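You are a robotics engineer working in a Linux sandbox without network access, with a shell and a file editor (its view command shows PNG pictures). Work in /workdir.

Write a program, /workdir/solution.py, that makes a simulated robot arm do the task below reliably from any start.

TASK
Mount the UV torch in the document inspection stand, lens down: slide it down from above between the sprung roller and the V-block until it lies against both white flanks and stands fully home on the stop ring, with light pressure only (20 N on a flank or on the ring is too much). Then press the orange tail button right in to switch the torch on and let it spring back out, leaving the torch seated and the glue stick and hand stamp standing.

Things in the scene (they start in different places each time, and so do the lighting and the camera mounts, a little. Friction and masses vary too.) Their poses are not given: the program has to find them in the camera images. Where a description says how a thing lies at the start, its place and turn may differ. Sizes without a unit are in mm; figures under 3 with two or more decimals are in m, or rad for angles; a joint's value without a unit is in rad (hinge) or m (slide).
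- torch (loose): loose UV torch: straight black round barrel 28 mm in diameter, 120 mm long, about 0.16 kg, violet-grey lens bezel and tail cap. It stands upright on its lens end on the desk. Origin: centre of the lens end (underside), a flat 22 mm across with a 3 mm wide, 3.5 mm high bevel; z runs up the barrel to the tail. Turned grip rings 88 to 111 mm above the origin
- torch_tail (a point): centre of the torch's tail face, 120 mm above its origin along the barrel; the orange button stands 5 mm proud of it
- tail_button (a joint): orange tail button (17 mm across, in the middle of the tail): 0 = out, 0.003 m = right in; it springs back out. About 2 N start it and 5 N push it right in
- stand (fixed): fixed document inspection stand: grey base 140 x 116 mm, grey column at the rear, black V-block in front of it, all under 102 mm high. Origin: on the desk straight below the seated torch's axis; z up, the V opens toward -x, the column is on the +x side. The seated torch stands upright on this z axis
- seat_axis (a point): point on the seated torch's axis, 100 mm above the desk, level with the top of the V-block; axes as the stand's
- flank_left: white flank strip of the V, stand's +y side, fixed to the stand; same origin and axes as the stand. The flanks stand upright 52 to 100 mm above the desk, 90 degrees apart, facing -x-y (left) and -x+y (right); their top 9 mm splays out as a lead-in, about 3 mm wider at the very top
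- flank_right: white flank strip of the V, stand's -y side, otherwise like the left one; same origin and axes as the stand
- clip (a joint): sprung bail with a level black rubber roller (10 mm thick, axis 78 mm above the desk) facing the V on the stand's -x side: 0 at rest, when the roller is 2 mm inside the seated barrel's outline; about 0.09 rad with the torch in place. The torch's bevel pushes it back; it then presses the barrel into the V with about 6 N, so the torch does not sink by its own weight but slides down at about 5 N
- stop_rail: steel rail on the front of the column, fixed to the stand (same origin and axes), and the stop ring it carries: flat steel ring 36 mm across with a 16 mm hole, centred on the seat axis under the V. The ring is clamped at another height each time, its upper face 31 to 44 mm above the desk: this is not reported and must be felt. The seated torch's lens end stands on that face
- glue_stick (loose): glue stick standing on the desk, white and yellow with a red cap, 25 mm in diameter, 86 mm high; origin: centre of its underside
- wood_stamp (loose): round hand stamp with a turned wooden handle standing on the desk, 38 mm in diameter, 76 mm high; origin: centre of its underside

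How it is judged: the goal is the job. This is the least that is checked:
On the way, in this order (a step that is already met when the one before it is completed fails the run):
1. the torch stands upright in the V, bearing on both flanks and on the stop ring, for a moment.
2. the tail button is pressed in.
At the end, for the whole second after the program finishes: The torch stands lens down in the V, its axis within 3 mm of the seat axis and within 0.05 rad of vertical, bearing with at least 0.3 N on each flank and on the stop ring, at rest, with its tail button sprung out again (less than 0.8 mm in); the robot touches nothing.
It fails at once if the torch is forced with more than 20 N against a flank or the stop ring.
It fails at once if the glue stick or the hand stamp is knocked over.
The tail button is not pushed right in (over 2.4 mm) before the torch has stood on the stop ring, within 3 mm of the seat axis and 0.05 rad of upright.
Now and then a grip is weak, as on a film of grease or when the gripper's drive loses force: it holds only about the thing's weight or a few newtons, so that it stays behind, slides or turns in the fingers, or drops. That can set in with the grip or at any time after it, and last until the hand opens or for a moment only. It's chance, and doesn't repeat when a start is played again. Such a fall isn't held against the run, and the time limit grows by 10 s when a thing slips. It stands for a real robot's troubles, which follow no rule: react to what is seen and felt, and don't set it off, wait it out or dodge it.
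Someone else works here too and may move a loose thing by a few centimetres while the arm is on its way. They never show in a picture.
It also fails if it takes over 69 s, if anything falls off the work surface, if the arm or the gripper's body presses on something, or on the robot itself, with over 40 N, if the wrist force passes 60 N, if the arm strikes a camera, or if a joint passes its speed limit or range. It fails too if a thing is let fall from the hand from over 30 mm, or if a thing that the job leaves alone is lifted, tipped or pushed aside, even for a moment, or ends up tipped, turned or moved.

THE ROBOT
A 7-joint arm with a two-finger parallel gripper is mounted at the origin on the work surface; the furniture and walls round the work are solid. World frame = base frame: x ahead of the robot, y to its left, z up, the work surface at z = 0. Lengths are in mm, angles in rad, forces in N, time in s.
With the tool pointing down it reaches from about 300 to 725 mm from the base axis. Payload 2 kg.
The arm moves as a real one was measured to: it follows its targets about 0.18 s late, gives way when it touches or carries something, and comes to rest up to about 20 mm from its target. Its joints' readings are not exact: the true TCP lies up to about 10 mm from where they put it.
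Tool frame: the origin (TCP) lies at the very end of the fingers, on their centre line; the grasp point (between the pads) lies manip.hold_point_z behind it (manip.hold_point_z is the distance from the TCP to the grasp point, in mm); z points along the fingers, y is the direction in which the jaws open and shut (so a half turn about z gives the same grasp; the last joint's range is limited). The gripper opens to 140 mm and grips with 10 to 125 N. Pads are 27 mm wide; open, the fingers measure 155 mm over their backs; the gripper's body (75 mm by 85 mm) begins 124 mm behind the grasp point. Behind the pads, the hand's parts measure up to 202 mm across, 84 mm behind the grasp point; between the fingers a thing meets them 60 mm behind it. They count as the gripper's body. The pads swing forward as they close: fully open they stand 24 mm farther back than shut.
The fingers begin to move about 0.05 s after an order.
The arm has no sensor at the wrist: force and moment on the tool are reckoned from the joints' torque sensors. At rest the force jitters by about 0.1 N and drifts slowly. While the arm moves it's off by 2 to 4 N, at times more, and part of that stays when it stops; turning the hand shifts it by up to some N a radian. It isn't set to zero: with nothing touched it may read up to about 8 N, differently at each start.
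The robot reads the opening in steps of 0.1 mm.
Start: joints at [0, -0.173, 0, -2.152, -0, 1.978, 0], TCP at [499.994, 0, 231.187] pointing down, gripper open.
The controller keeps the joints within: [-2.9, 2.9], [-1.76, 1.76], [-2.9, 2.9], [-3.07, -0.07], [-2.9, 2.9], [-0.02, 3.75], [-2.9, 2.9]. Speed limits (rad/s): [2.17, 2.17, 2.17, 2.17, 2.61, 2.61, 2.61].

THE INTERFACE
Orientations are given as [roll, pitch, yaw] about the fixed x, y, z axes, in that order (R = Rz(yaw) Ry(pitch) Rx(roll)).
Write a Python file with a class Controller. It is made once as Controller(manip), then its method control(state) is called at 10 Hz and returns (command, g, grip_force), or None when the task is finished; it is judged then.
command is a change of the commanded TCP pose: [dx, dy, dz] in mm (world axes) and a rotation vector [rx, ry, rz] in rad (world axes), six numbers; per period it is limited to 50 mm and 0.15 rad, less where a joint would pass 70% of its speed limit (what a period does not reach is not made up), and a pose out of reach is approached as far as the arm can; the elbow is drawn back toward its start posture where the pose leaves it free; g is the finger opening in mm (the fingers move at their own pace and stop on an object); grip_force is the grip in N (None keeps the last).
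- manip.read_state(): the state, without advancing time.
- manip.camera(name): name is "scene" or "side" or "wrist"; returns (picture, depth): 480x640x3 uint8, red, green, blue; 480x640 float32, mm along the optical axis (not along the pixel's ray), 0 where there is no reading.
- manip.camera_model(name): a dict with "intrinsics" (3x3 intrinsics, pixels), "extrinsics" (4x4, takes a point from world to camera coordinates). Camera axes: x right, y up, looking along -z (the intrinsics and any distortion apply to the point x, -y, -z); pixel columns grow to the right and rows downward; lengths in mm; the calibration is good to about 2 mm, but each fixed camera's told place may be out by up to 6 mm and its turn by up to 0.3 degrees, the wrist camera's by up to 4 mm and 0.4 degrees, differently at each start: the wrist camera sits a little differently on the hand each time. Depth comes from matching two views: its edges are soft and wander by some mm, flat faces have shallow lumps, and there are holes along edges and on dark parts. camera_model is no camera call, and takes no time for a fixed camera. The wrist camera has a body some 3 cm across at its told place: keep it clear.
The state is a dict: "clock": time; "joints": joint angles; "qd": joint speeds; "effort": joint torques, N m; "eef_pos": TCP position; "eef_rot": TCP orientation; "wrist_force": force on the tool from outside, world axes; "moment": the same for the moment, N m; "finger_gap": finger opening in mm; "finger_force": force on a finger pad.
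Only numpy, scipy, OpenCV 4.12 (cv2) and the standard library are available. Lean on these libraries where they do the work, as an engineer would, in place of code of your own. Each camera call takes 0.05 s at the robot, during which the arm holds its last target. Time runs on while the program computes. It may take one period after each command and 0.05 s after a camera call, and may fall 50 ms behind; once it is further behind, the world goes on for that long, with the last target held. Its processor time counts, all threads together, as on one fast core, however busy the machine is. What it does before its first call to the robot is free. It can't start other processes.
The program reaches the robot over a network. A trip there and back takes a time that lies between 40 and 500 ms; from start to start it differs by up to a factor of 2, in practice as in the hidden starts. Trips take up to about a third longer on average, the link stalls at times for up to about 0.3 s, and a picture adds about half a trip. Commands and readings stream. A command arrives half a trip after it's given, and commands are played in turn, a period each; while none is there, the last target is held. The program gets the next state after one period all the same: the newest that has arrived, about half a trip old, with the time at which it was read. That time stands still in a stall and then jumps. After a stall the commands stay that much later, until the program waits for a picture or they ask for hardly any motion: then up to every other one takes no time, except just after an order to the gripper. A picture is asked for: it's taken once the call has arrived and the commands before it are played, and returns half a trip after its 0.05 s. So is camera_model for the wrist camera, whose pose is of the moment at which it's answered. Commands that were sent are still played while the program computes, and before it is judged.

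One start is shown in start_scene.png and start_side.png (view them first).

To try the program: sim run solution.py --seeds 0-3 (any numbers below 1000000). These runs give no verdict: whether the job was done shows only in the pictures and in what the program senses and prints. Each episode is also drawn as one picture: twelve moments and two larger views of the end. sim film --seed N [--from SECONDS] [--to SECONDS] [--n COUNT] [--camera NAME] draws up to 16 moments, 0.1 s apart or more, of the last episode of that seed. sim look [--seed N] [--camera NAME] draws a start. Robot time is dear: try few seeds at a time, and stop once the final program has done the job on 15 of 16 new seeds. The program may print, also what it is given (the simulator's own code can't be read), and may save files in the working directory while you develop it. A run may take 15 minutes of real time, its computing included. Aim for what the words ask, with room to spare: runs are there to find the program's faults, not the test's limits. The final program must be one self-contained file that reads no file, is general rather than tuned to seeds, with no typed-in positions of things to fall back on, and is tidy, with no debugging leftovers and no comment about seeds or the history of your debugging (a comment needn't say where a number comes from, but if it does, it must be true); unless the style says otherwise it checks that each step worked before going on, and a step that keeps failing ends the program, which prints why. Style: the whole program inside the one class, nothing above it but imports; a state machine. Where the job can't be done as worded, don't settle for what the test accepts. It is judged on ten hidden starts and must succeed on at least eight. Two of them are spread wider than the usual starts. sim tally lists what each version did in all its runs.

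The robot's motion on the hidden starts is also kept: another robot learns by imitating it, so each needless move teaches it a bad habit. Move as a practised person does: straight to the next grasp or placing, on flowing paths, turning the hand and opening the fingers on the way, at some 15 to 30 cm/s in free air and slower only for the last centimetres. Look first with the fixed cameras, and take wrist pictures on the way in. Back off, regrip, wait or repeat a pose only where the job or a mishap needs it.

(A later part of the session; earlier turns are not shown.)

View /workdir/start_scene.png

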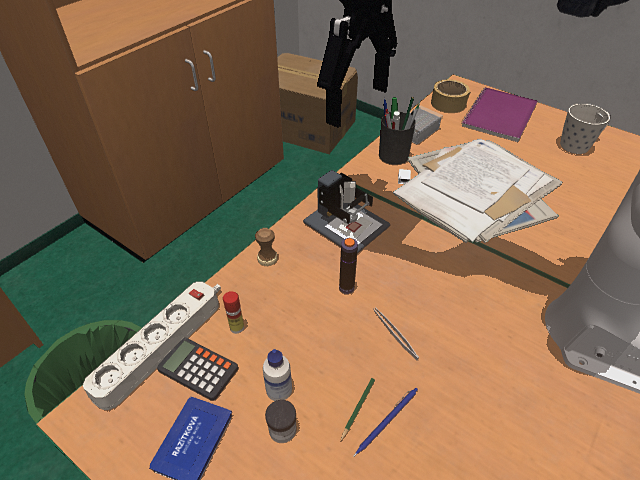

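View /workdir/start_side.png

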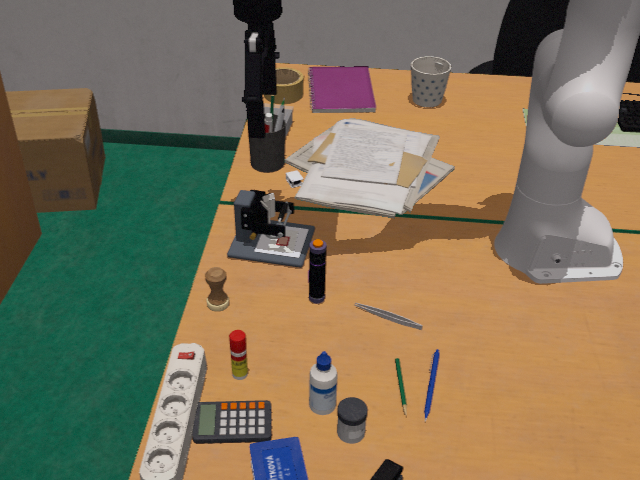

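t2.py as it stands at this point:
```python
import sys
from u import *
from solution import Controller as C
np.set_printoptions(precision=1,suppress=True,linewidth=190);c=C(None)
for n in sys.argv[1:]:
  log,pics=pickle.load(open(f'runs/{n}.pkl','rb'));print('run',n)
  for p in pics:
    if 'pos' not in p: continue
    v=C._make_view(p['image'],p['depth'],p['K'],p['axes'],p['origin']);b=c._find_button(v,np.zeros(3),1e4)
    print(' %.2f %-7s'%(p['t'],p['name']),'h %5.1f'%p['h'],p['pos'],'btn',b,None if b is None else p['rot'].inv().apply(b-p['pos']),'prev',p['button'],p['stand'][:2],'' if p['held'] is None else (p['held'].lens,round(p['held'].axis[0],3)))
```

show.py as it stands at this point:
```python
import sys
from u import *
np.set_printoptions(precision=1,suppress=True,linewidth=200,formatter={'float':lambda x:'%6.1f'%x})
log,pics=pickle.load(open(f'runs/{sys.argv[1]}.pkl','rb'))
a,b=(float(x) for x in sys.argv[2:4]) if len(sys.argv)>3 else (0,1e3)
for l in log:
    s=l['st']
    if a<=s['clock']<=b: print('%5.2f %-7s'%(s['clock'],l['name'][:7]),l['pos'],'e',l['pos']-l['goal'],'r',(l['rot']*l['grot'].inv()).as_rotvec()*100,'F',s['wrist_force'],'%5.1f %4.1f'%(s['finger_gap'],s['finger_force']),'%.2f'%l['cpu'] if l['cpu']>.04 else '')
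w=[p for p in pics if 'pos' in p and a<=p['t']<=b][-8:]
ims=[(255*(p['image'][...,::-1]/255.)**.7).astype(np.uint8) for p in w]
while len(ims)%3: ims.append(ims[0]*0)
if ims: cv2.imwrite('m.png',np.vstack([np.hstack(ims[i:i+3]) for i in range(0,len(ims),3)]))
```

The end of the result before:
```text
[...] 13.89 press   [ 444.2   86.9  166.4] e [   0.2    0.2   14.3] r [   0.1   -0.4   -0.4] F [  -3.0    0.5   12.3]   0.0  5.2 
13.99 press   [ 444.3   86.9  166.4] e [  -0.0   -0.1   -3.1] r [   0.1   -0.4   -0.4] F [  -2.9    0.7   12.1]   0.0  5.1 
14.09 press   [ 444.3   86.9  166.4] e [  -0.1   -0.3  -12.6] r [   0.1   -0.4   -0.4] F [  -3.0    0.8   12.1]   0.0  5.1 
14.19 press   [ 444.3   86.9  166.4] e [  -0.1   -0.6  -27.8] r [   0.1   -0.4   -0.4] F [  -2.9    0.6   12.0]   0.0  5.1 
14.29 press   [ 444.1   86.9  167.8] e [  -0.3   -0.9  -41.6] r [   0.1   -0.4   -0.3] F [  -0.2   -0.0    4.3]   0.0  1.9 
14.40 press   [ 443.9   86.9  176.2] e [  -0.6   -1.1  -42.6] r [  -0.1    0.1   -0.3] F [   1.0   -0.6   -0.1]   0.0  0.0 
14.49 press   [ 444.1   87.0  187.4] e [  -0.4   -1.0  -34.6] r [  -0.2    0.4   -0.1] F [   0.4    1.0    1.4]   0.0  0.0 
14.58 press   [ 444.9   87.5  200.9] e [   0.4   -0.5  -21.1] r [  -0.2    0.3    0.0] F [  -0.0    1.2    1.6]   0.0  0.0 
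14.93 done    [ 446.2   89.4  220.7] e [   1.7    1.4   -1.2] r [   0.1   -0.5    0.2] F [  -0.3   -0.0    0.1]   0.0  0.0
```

```bash
cd /workdir; python3 t2.py 11 12; python3 show.py 12 7.5 15.5
```

View /workdir/m.png

```text
run 11
 0.57 survey  h   2.8 [499.8   0.  226.6] btn [399.7 201.1 124.7] [ -97.9 -200.1  105.9] prev [393.3 203.3 125. ] [443.1  89.1] 
 2.08 reach   h -13.6 [395.2 198.9 174.8] btn [404.1 219.8 124.8] [  8.6 -21.4  49.9] prev [395.1 201.1 125. ] [445.   86.8] 
 3.59 grasp   h   0.0 [406.9 214.4  89.3] btn [406.5 219.2 124.8] [ -0.4  -4.5 -35.5] prev [405.6 218.3 124.8] [445.   86.8] 
 6.03 align   h   0.7 [444.5  89.8 218.8] btn [444.   89.  261.4] [ -0.3   0.2 -42.6] prev [406.5 219.2 124.8] [445.   86.8] (array([-1.1, -0. , 83.7]), np.float64(0.003))
 7.85 insert  h   0.9 [452.1  88.  152.4] btn [453.1  87.8 200.1] [  1.7   0.3 -47.7] prev [406.5 219.2 124.8] [444.   86.6] (array([ 0.7,  0.2, 82.4]), np.float64(-0.009))
 8.47 regrip  h   0.6 [451.2  88.9 148.7] btn [444.5  88.3 186.9] [ -7.    0.4 -38.2] prev [406.5 219.2 124.8] [444.   86.6] (array([-8.7,  0.3, 76.9]), np.float64(0.083))
 8.97 grasp   h  -0.5 [447.9  88.8 148.4] btn [443.7  88.6 186.8] [ -4.6   0.1 -38.4] prev [444.2  88.3 186.9] [444.   86.6] (array([-8.7,  0.3, 76.9]), np.float64(0.083))
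 9.66 insert  h  -0.9 [445.6  89.  142.1] btn [443.7  88.9 183.9] [ -2.1   0.1 -41.8] prev [444.1  88.5 186.8] [444.   86.6] (array([-0.9,  0. , 82.8]), np.float64(-0.011))
 12.11 release h  -7.2 [447.5  86.5 169.3] btn [444.3  88.2 167. ] [-3.2 -1.6  2.4] prev [444.1  88.5 186.8] [444.   86.6] (array([-0.3,  0.1, 83.2]), np.float64(-0.015))
 14.69 press   h   1.7 [446.4  89.  219.7] btn [442.2  88.  167.3] [-3.9  1.  52.5] prev [444.5  88.  167. ] [444.   86.6] (array([-0.3,  0.1, 83.2]), np.float64(-0.015))
run 12
 0.52 survey  h   4.4 [499.8  -0.  224.9] btn None None prev [463.5 326.2 125. ] [473.9  -3.9] 
 2.31 reach   h  -1.0 [471.3 312.2 172.9] btn [456.7 314.9 124.3] [-14.8  -3.8  48.5] prev [471.4 319.6 125. ] [481.9 -10.5] 
 3.52 grasp   h  -0.8 [457.2 312.7  88.8] btn [456.5 315.2 124.4] [ -0.6  -2.4 -35.7] prev [456.6 314.4 124.3] [481.9 -10.5] 
 6.74 align   h   0.2 [482.   -9.1 215.6] btn [481.2 -10.  257.4] [ -0.4   0.1 -41.8] prev [456.5 315.2 124.4] [481.9 -10.5] (array([-1.3, -0. , 83.1]), np.float64(0.003))
 8.46 insert  h  -0.7 [486.4  -9.9 149.7] btn [486.5  -9.8 201. ] [  0.8   0.1 -51.3] prev [456.5 315.2 124.4] [481.9 -11.3] (array([-0.3,  0.1, 83.2]), np.float64(-0.001))
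 9.07 regrip  h   0.1 [486.3  -9.2 144.5] btn [486.3  -9.5 202. ] [  0.1   0.3 -57.5] prev [456.5 315.2 124.4] [481.9 -11.3] (array([-4.6,  0.1, 73.6]), np.float64(0.043))
 9.60 grasp   h   0.7 [486.9  -8.6 152.6] btn [486.8  -9.5 202. ] [ -0.4   0.9 -49.4] prev [486.3  -9.5 202. ] [481.9 -11.3] (array([-4.6,  0.1, 73.6]), np.float64(0.043))
 10.60 insert  h  -0.7 [487. -10. 145.] btn [484.8  -9.8 201.5] [ -1.9   0.1 -56.5] prev [486.7  -9.6 202. ] [481.9 -11.3] (array([-1.8,  0. , 83. ]), np.float64(0.001))
 11.20 regrip  h   0.1 [487.6 -10.4 140. ] btn [484.9  -9.7 202. ] [ -2.9  -0.6 -62. ] prev [486.7  -9.6 202. ] [481.9 -11.3] (array([-4.5,  0.1, 68.5]), np.float64(0.021))
 11.80 grasp   h   0.3 [486.5  -8.9 155.6] btn [484.9  -9.8 202.1] [ -1.7   0.8 -46.5] prev [484.9  -9.7 202. ] [481.9 -11.3] (array([-4.5,  0.1, 68.5]), np.float64(0.021))
 12.81 insert  h   0.4 [486.  -10.  147.1] btn [483.4  -9.8 201.2] [ -2.2   0.1 -54.1] prev [484.9  -9.8 202.1] [481.9 -11.3] (array([-2.3,  0. , 83.8]), np.float64(0.001))
 13.50 regrip  h   0.4 [486.4 -10.2 142.1] btn [483.6 -10.1 202.1] [ -2.9  -0.1 -60. ] prev [484.9  -9.8 202.1] [481.9 -11.3] (array([-3.8,  0.1, 70.9]), np.float64(0.013))
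 14.06 grasp   h   0.8 [485.  -10.8 151.7] btn [484.  -10.  201.9] [ -1.5  -0.9 -50.2] prev [483.5 -10.1 202.1] [481.9 -11.3] (array([-3.8,  0.1, 70.9]), np.float64(0.013))
 15.07 insert  h  -1.7 [485.6  -9.6 147. ] btn [482.1  -9.6 187.1] [ -3.1   0.  -40.1] prev [484.  -10.  201.9] [481.9 -11.3] (array([-2.4,  0. , 84.1]), np.float64(0.0))
 17.80 release h  -0.8 [485.2 -12.3 166.9] btn [482.  -10.2 164.7] [-3.2 -2.1  2.2] prev [484.  -10.  201.9] [481.9 -11.3] (array([-3.6,  0. , 84.9]), np.float64(0.004))
 20.23 press   h   1.0 [483.4  -8.6 212.8] btn [478.7 -10.6 165.6] [-4.7  1.9 47.2] prev [482.  -10.3 164.7] [481.9 -11.3] (array([-3.6,  0. , 84.9]), np.float64(0.004))
 7.54 insert  [ 483.4   -9.5  192.5] e [   0.1    1.5   23.6] r [   0.1   -0.5    1.0] F [  -1.4   -0.5   -2.2]  25.9 48.9 
 7.65 insert  [ 483.7   -9.5  184.6] e [   0.5    1.5   20.0] r [  -0.1   -0.4    1.0] F [  -1.0   -1.2   -3.0]  25.9 48.9 
 7.76 insert  [ 483.8  -10.0  177.1] e [   0.6    1.0   16.7] r [  -0.3   -0.3    0.9] F [  -0.1   -0.2   -2.7]  25.9 48.9 
 7.85 insert  [ 483.5  -10.7  172.0] e [   0.3    0.3   15.9] r [  -0.5   -0.1    0.8] F [  -1.2   -1.4   -3.8]  25.9 48.9 
 7.96 insert  [ 482.8  -11.4  167.7] e [  -0.5   -0.4   15.9] r [  -0.6    0.1    0.7] F [  -1.3    0.0   -2.7]  25.9 48.9 
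 8.04 insert  [ 482.4  -11.7  164.1] e [  -0.8   -0.7   16.5] r [  -0.7    0.0    0.7] F [  -2.1   -1.6   -3.9]  25.9 48.9 
 8.15 insert  [ 482.9  -11.7  160.3] e [  -0.4   -0.7   16.9] r [  -0.7   -0.2    0.7] F [  -3.0   -0.1    1.5]  27.8  6.1 
 8.26 insert  [ 484.5  -10.9  159.7] e [   1.3    0.1   20.6] r [  -0.7   -0.7    0.7] F [  -3.0    0.0    1.7]  28.0  1.9 
 8.36 insert  [ 485.8  -10.4  158.1] e [   2.6    0.6   22.9] r [  -0.6   -1.2    0.6] F [  -3.3   -0.6    1.0]  28.0  1.3 
 8.67 regrip  [ 486.1   -9.9  144.5] e [   0.0    0.0    0.0] r [  -0.3   -1.2   -0.2] F [  -1.4    0.1   -0.2]  28.0  0.7 
 8.78 regrip  [ 485.8  -10.0  140.5] e [  -0.3   -0.0   -4.1] r [  -0.3   -0.9   -0.4] F [  -0.2   -0.3    0.3]  28.0  0.8 
 8.86 regrip  [ 485.7   -9.9  139.3] e [  -0.4   -0.0   -5.2] r [  -0.3   -0.8   -0.4] F [  -0.2   -0.0    0.3]  28.0  0.8 
 8.97 regrip  [ 485.7   -9.8  139.7] e [  -0.4    0.1   -4.8] r [  -0.3   -0.7   -0.3] F [  -0.6   -0.4   -2.8]  28.0  0.7 
 9.28 grasp   [ 487.0   -9.2  145.9] e [   0.8    0.6   -1.9] r [   0.2   -0.3    0.1] F [  -1.3   -1.2   -0.9]  46.0  0.0 
 9.39 grasp   [ 487.2   -9.3  146.2] e [   0.8    0.2   -9.6] r [   0.2   -0.3    0.1] F [  -1.4   -0.7   -1.4]  46.0  0.0 
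 9.50 grasp   [ 487.1   -9.4  146.0] e [   0.8    0.1  -13.0] r [   0.2   -0.2    0.2] F [  -1.0   -1.0   -1.7]  46.0  0.0 
 9.80 grasp   [ 487.9   -8.1  158.0] e [   1.6    1.4   -1.0] r [   0.1    0.2    0.5] F [  -1.6   -1.3   -0.2]  46.0  0.0 
 9.91 grasp   [ 488.5   -7.9  159.9] e [   2.2    1.6    0.9] r [   0.0   -0.2    0.5] F [  -1.2   -1.1   -0.9]  46.0  0.0 
 9.99 grasp   [ 488.5   -8.0  159.9] e [   2.1    1.5    0.8] r [   0.0   -0.2    0.5] F [  -1.0   -0.9   -1.6]  38.1  0.0 
10.10 insert  [ 488.5   -9.1  159.9] e [   2.2    0.4    5.8] r [  -0.2   -0.2    0.5] F [  -1.7    0.1   -1.2]  25.8 51.3 
10.21 insert  [ 488.4   -8.9  160.0] e [   2.1    0.6   10.7] r [  -0.2   -0.2    0.6] F [  -1.3   -0.5   -1.8]  25.8 51.2 
10.31 insert  [ 488.1  -10.1  160.0] e [   1.8   -0.6   15.6] r [  -0.4   -0.1    0.5] F [  -1.5   -0.5   -0.4]  26.8 25.9 
10.41 insert  [ 487.7  -10.3  158.0] e [   1.4   -0.8   18.5] r [  -0.4   -0.2    0.5] F [  -1.0   -0.0    0.3]  27.4 12.0 
10.49 insert  [ 487.6  -10.1  154.3] e [   1.2   -0.6   19.3] r [  -0.4   -0.4    0.5] F [  -1.9    0.7   -0.9]  27.5 11.8 
10.79 regrip  [ 487.0   -9.9  140.8] e [   0.0    0.0    0.0] r [  -0.6   -0.6    0.6] F [  -1.7    0.1    0.4]  27.6 11.8 
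10.89 regrip  [ 486.7   -9.8  137.1] e [  -0.3    0.1   -3.7] r [  -0.6   -0.4    0.7] F [  -1.3    1.1   -0.1]  27.7 11.8 
10.99 regrip  [ 486.5   -9.8  135.5] e [  -0.4    0.1   -5.4] r [  -0.7   -0.3    0.7] F [  -0.9    1.3   -0.0]  27.7 11.8 
11.09 regrip  [ 486.6   -9.6  135.7] e [  -0.4    0.3   -5.2] r [  -0.5   -0.3    0.6] F [  -1.8   -0.9   -2.5]  27.7 11.6 
11.39 grasp   [ 488.4  -10.9  141.4] e [   2.1   -1.0   -1.7] r [   0.0    0.0   -0.2] F [  -1.5   -1.3   -1.0]  46.0  0.0 
11.50 grasp   [ 488.7  -11.3  142.0] e [   3.4   -1.6   -7.9] r [   0.1    0.0   -0.2] F [  -1.4   -1.2   -1.2]  46.0  0.0 
11.60 grasp   [ 488.6  -11.4  142.0] e [   3.7   -1.7  -14.7] r [   0.1    0.0   -0.2] F [  -1.4   -1.4   -1.5]  46.0  0.0 
11.68 grasp   [ 488.0  -11.2  142.4] e [   3.1   -1.5  -16.6] r [   0.1    0.2   -0.1] F [  -1.5   -1.4   -2.1]  46.0  0.0 
12.00 grasp   [ 487.1   -8.0  159.8] e [   2.2    1.8    0.8] r [   0.1   -0.1    0.6] F [  -1.1   -2.1   -1.8]  46.0  0.0 
12.11 grasp   [ 487.3   -7.3  160.8] e [   2.4    2.4    1.8] r [   0.0   -0.3    0.7] F [  -1.3   -2.1   -3.1]  46.0  0.0 
12.12 grasp   [ 487.3   -7.3  160.8] e [   2.4    2.5    1.8] r [   0.0   -0.3    0.7] F [  -1.5   -2.0   -3.2]  46.0  0.0 
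12.30 insert  [ 487.1   -8.5  160.8] e [   2.2    1.3    6.5] r [  -0.2   -0.2    0.8] F [  -0.4   -0.2   -1.8]  25.8 51.2 
12.41 insert  [ 487.1   -8.2  160.8] e [   2.2    1.6   11.2] r [  -0.2   -0.2    0.8] F [  -0.8   -1.3   -1.6]  25.8 51.2 
12.52 insert  [ 486.9  -10.2  161.0] e [   2.0   -0.5   16.1] r [  -0.5   -0.2    0.7] F [  -0.8   -0.6   -1.6]  26.7 27.0 
12.61 insert  [ 486.4  -10.3  160.8] e [   1.5   -0.6   20.6] r [  -0.5   -0.1    0.7] F [  -0.7   -0.3    0.5]  27.1 18.0 
12.71 insert  [ 486.2  -10.2  158.6] e [   1.4   -0.4   22.9] r [  -0.5   -0.3    0.7] F [  -0.8   -0.4    1.8]  27.2 17.8 
13.10 regrip  [ 485.9   -9.9  142.1] e [   0.0    0.0    0.0] r [  -0.6   -0.7    0.7] F [  -1.0    0.3    0.7]  27.4 17.8 
13.21 regrip  [ 485.6   -9.9  138.6] e [  -0.3    0.1   -3.5] r [  -0.7   -0.5    0.7] F [  -1.7   -1.1   -0.1]  27.5 17.8 
13.31 regrip  [ 485.5   -9.9  137.5] e [  -0.4    0.1   -4.7] r [  -0.7   -0.4    0.7] F [  -1.5   -1.2   -0.9]  27.5 17.8 
13.41 regrip  [ 485.5   -9.6  137.8] e [  -0.4    0.3   -4.4] r [  -0.5   -0.4    0.6] F [  -2.0   -2.8   -3.5]  27.5 17.7 
13.77 grasp   [ 487.1  -10.7  143.4] e [   2.4   -0.6   -2.4] r [   0.1   -0.1   -0.3] F [  -1.4   -2.1   -3.6]  46.0  0.0 
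13.87 grasp   [ 487.1  -10.8  143.4] e [   3.5   -0.7  -11.8] r [   0.1   -0.1   -0.2] F [  -1.5   -1.9   -3.4]  46.0  0.0 
13.97 grasp   [ 487.0  -10.8  143.4] e [   3.5   -0.7  -15.6] r [   0.1   -0.0   -0.2] F [  -1.3   -2.0   -3.6]  46.0  0.0 
14.27 grasp   [ 485.7  -10.5  158.6] e [   2.2   -0.4   -0.5] r [   0.3    0.3   -0.1] F [  -1.2   -0.8   -1.7]  46.0  0.0 
14.37 grasp   [ 486.4   -9.9  161.0] e [   2.9    0.2    1.9] r [   0.3   -0.1   -0.0] F [  -0.3   -1.1   -3.1]  46.0  0.0 
14.47 grasp   [ 486.4   -9.7  161.0] e [   2.9    0.5    1.9] r [   0.2   -0.1    0.0] F [   0.1   -1.8   -3.5]  38.1  0.0 
14.57 insert  [ 486.4  -10.0  161.0] e [   2.9    0.1    6.6] r [   0.2   -0.1    0.0] F [  -0.1   -1.5   -2.2]  25.7 51.4 
14.66 insert  [ 486.4   -9.9  161.0] e [   2.8    0.2   11.3] r [   0.1   -0.1    0.1] F [   0.0   -2.2   -3.0]  25.7 51.4 
14.77 insert  [ 485.9   -9.8  161.0] e [   2.4    0.3   15.9] r [   0.0   -0.1    0.2] F [   0.9   -2.0   -2.0]  25.7 51.4 
14.84 insert  [ 486.2   -9.8  160.4] e [   2.6    0.3   20.0] r [  -0.0   -0.3    0.2] F [  -1.3   -1.7    1.9]  25.7 51.5 
14.94 insert  [ 485.9   -9.7  157.8] e [   2.3    0.4   21.7] r [  -0.0   -0.5    0.2] F [  -0.1   -1.5   -0.2]  25.7 51.6 
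15.29 seat    [ 485.7   -9.5  141.1] e [   2.1    0.6    7.4] r [  -0.1   -1.1    0.3] F [  -0.4   -0.7   -2.0]  25.7 51.4 
15.40 seat    [ 485.7   -9.5  137.7] e [   2.2    0.6    6.5] r [  -0.1   -0.9    0.3] F [  -0.6   -0.8   -1.5]  25.7 51.4 
15.49 seat    [ 485.8   -9.5  136.7] e [   2.2    0.6    7.9] r [  -0.1   -0.8    0.3] F [  -0.5   -0.9   -1.2]  25.7 51.4
```

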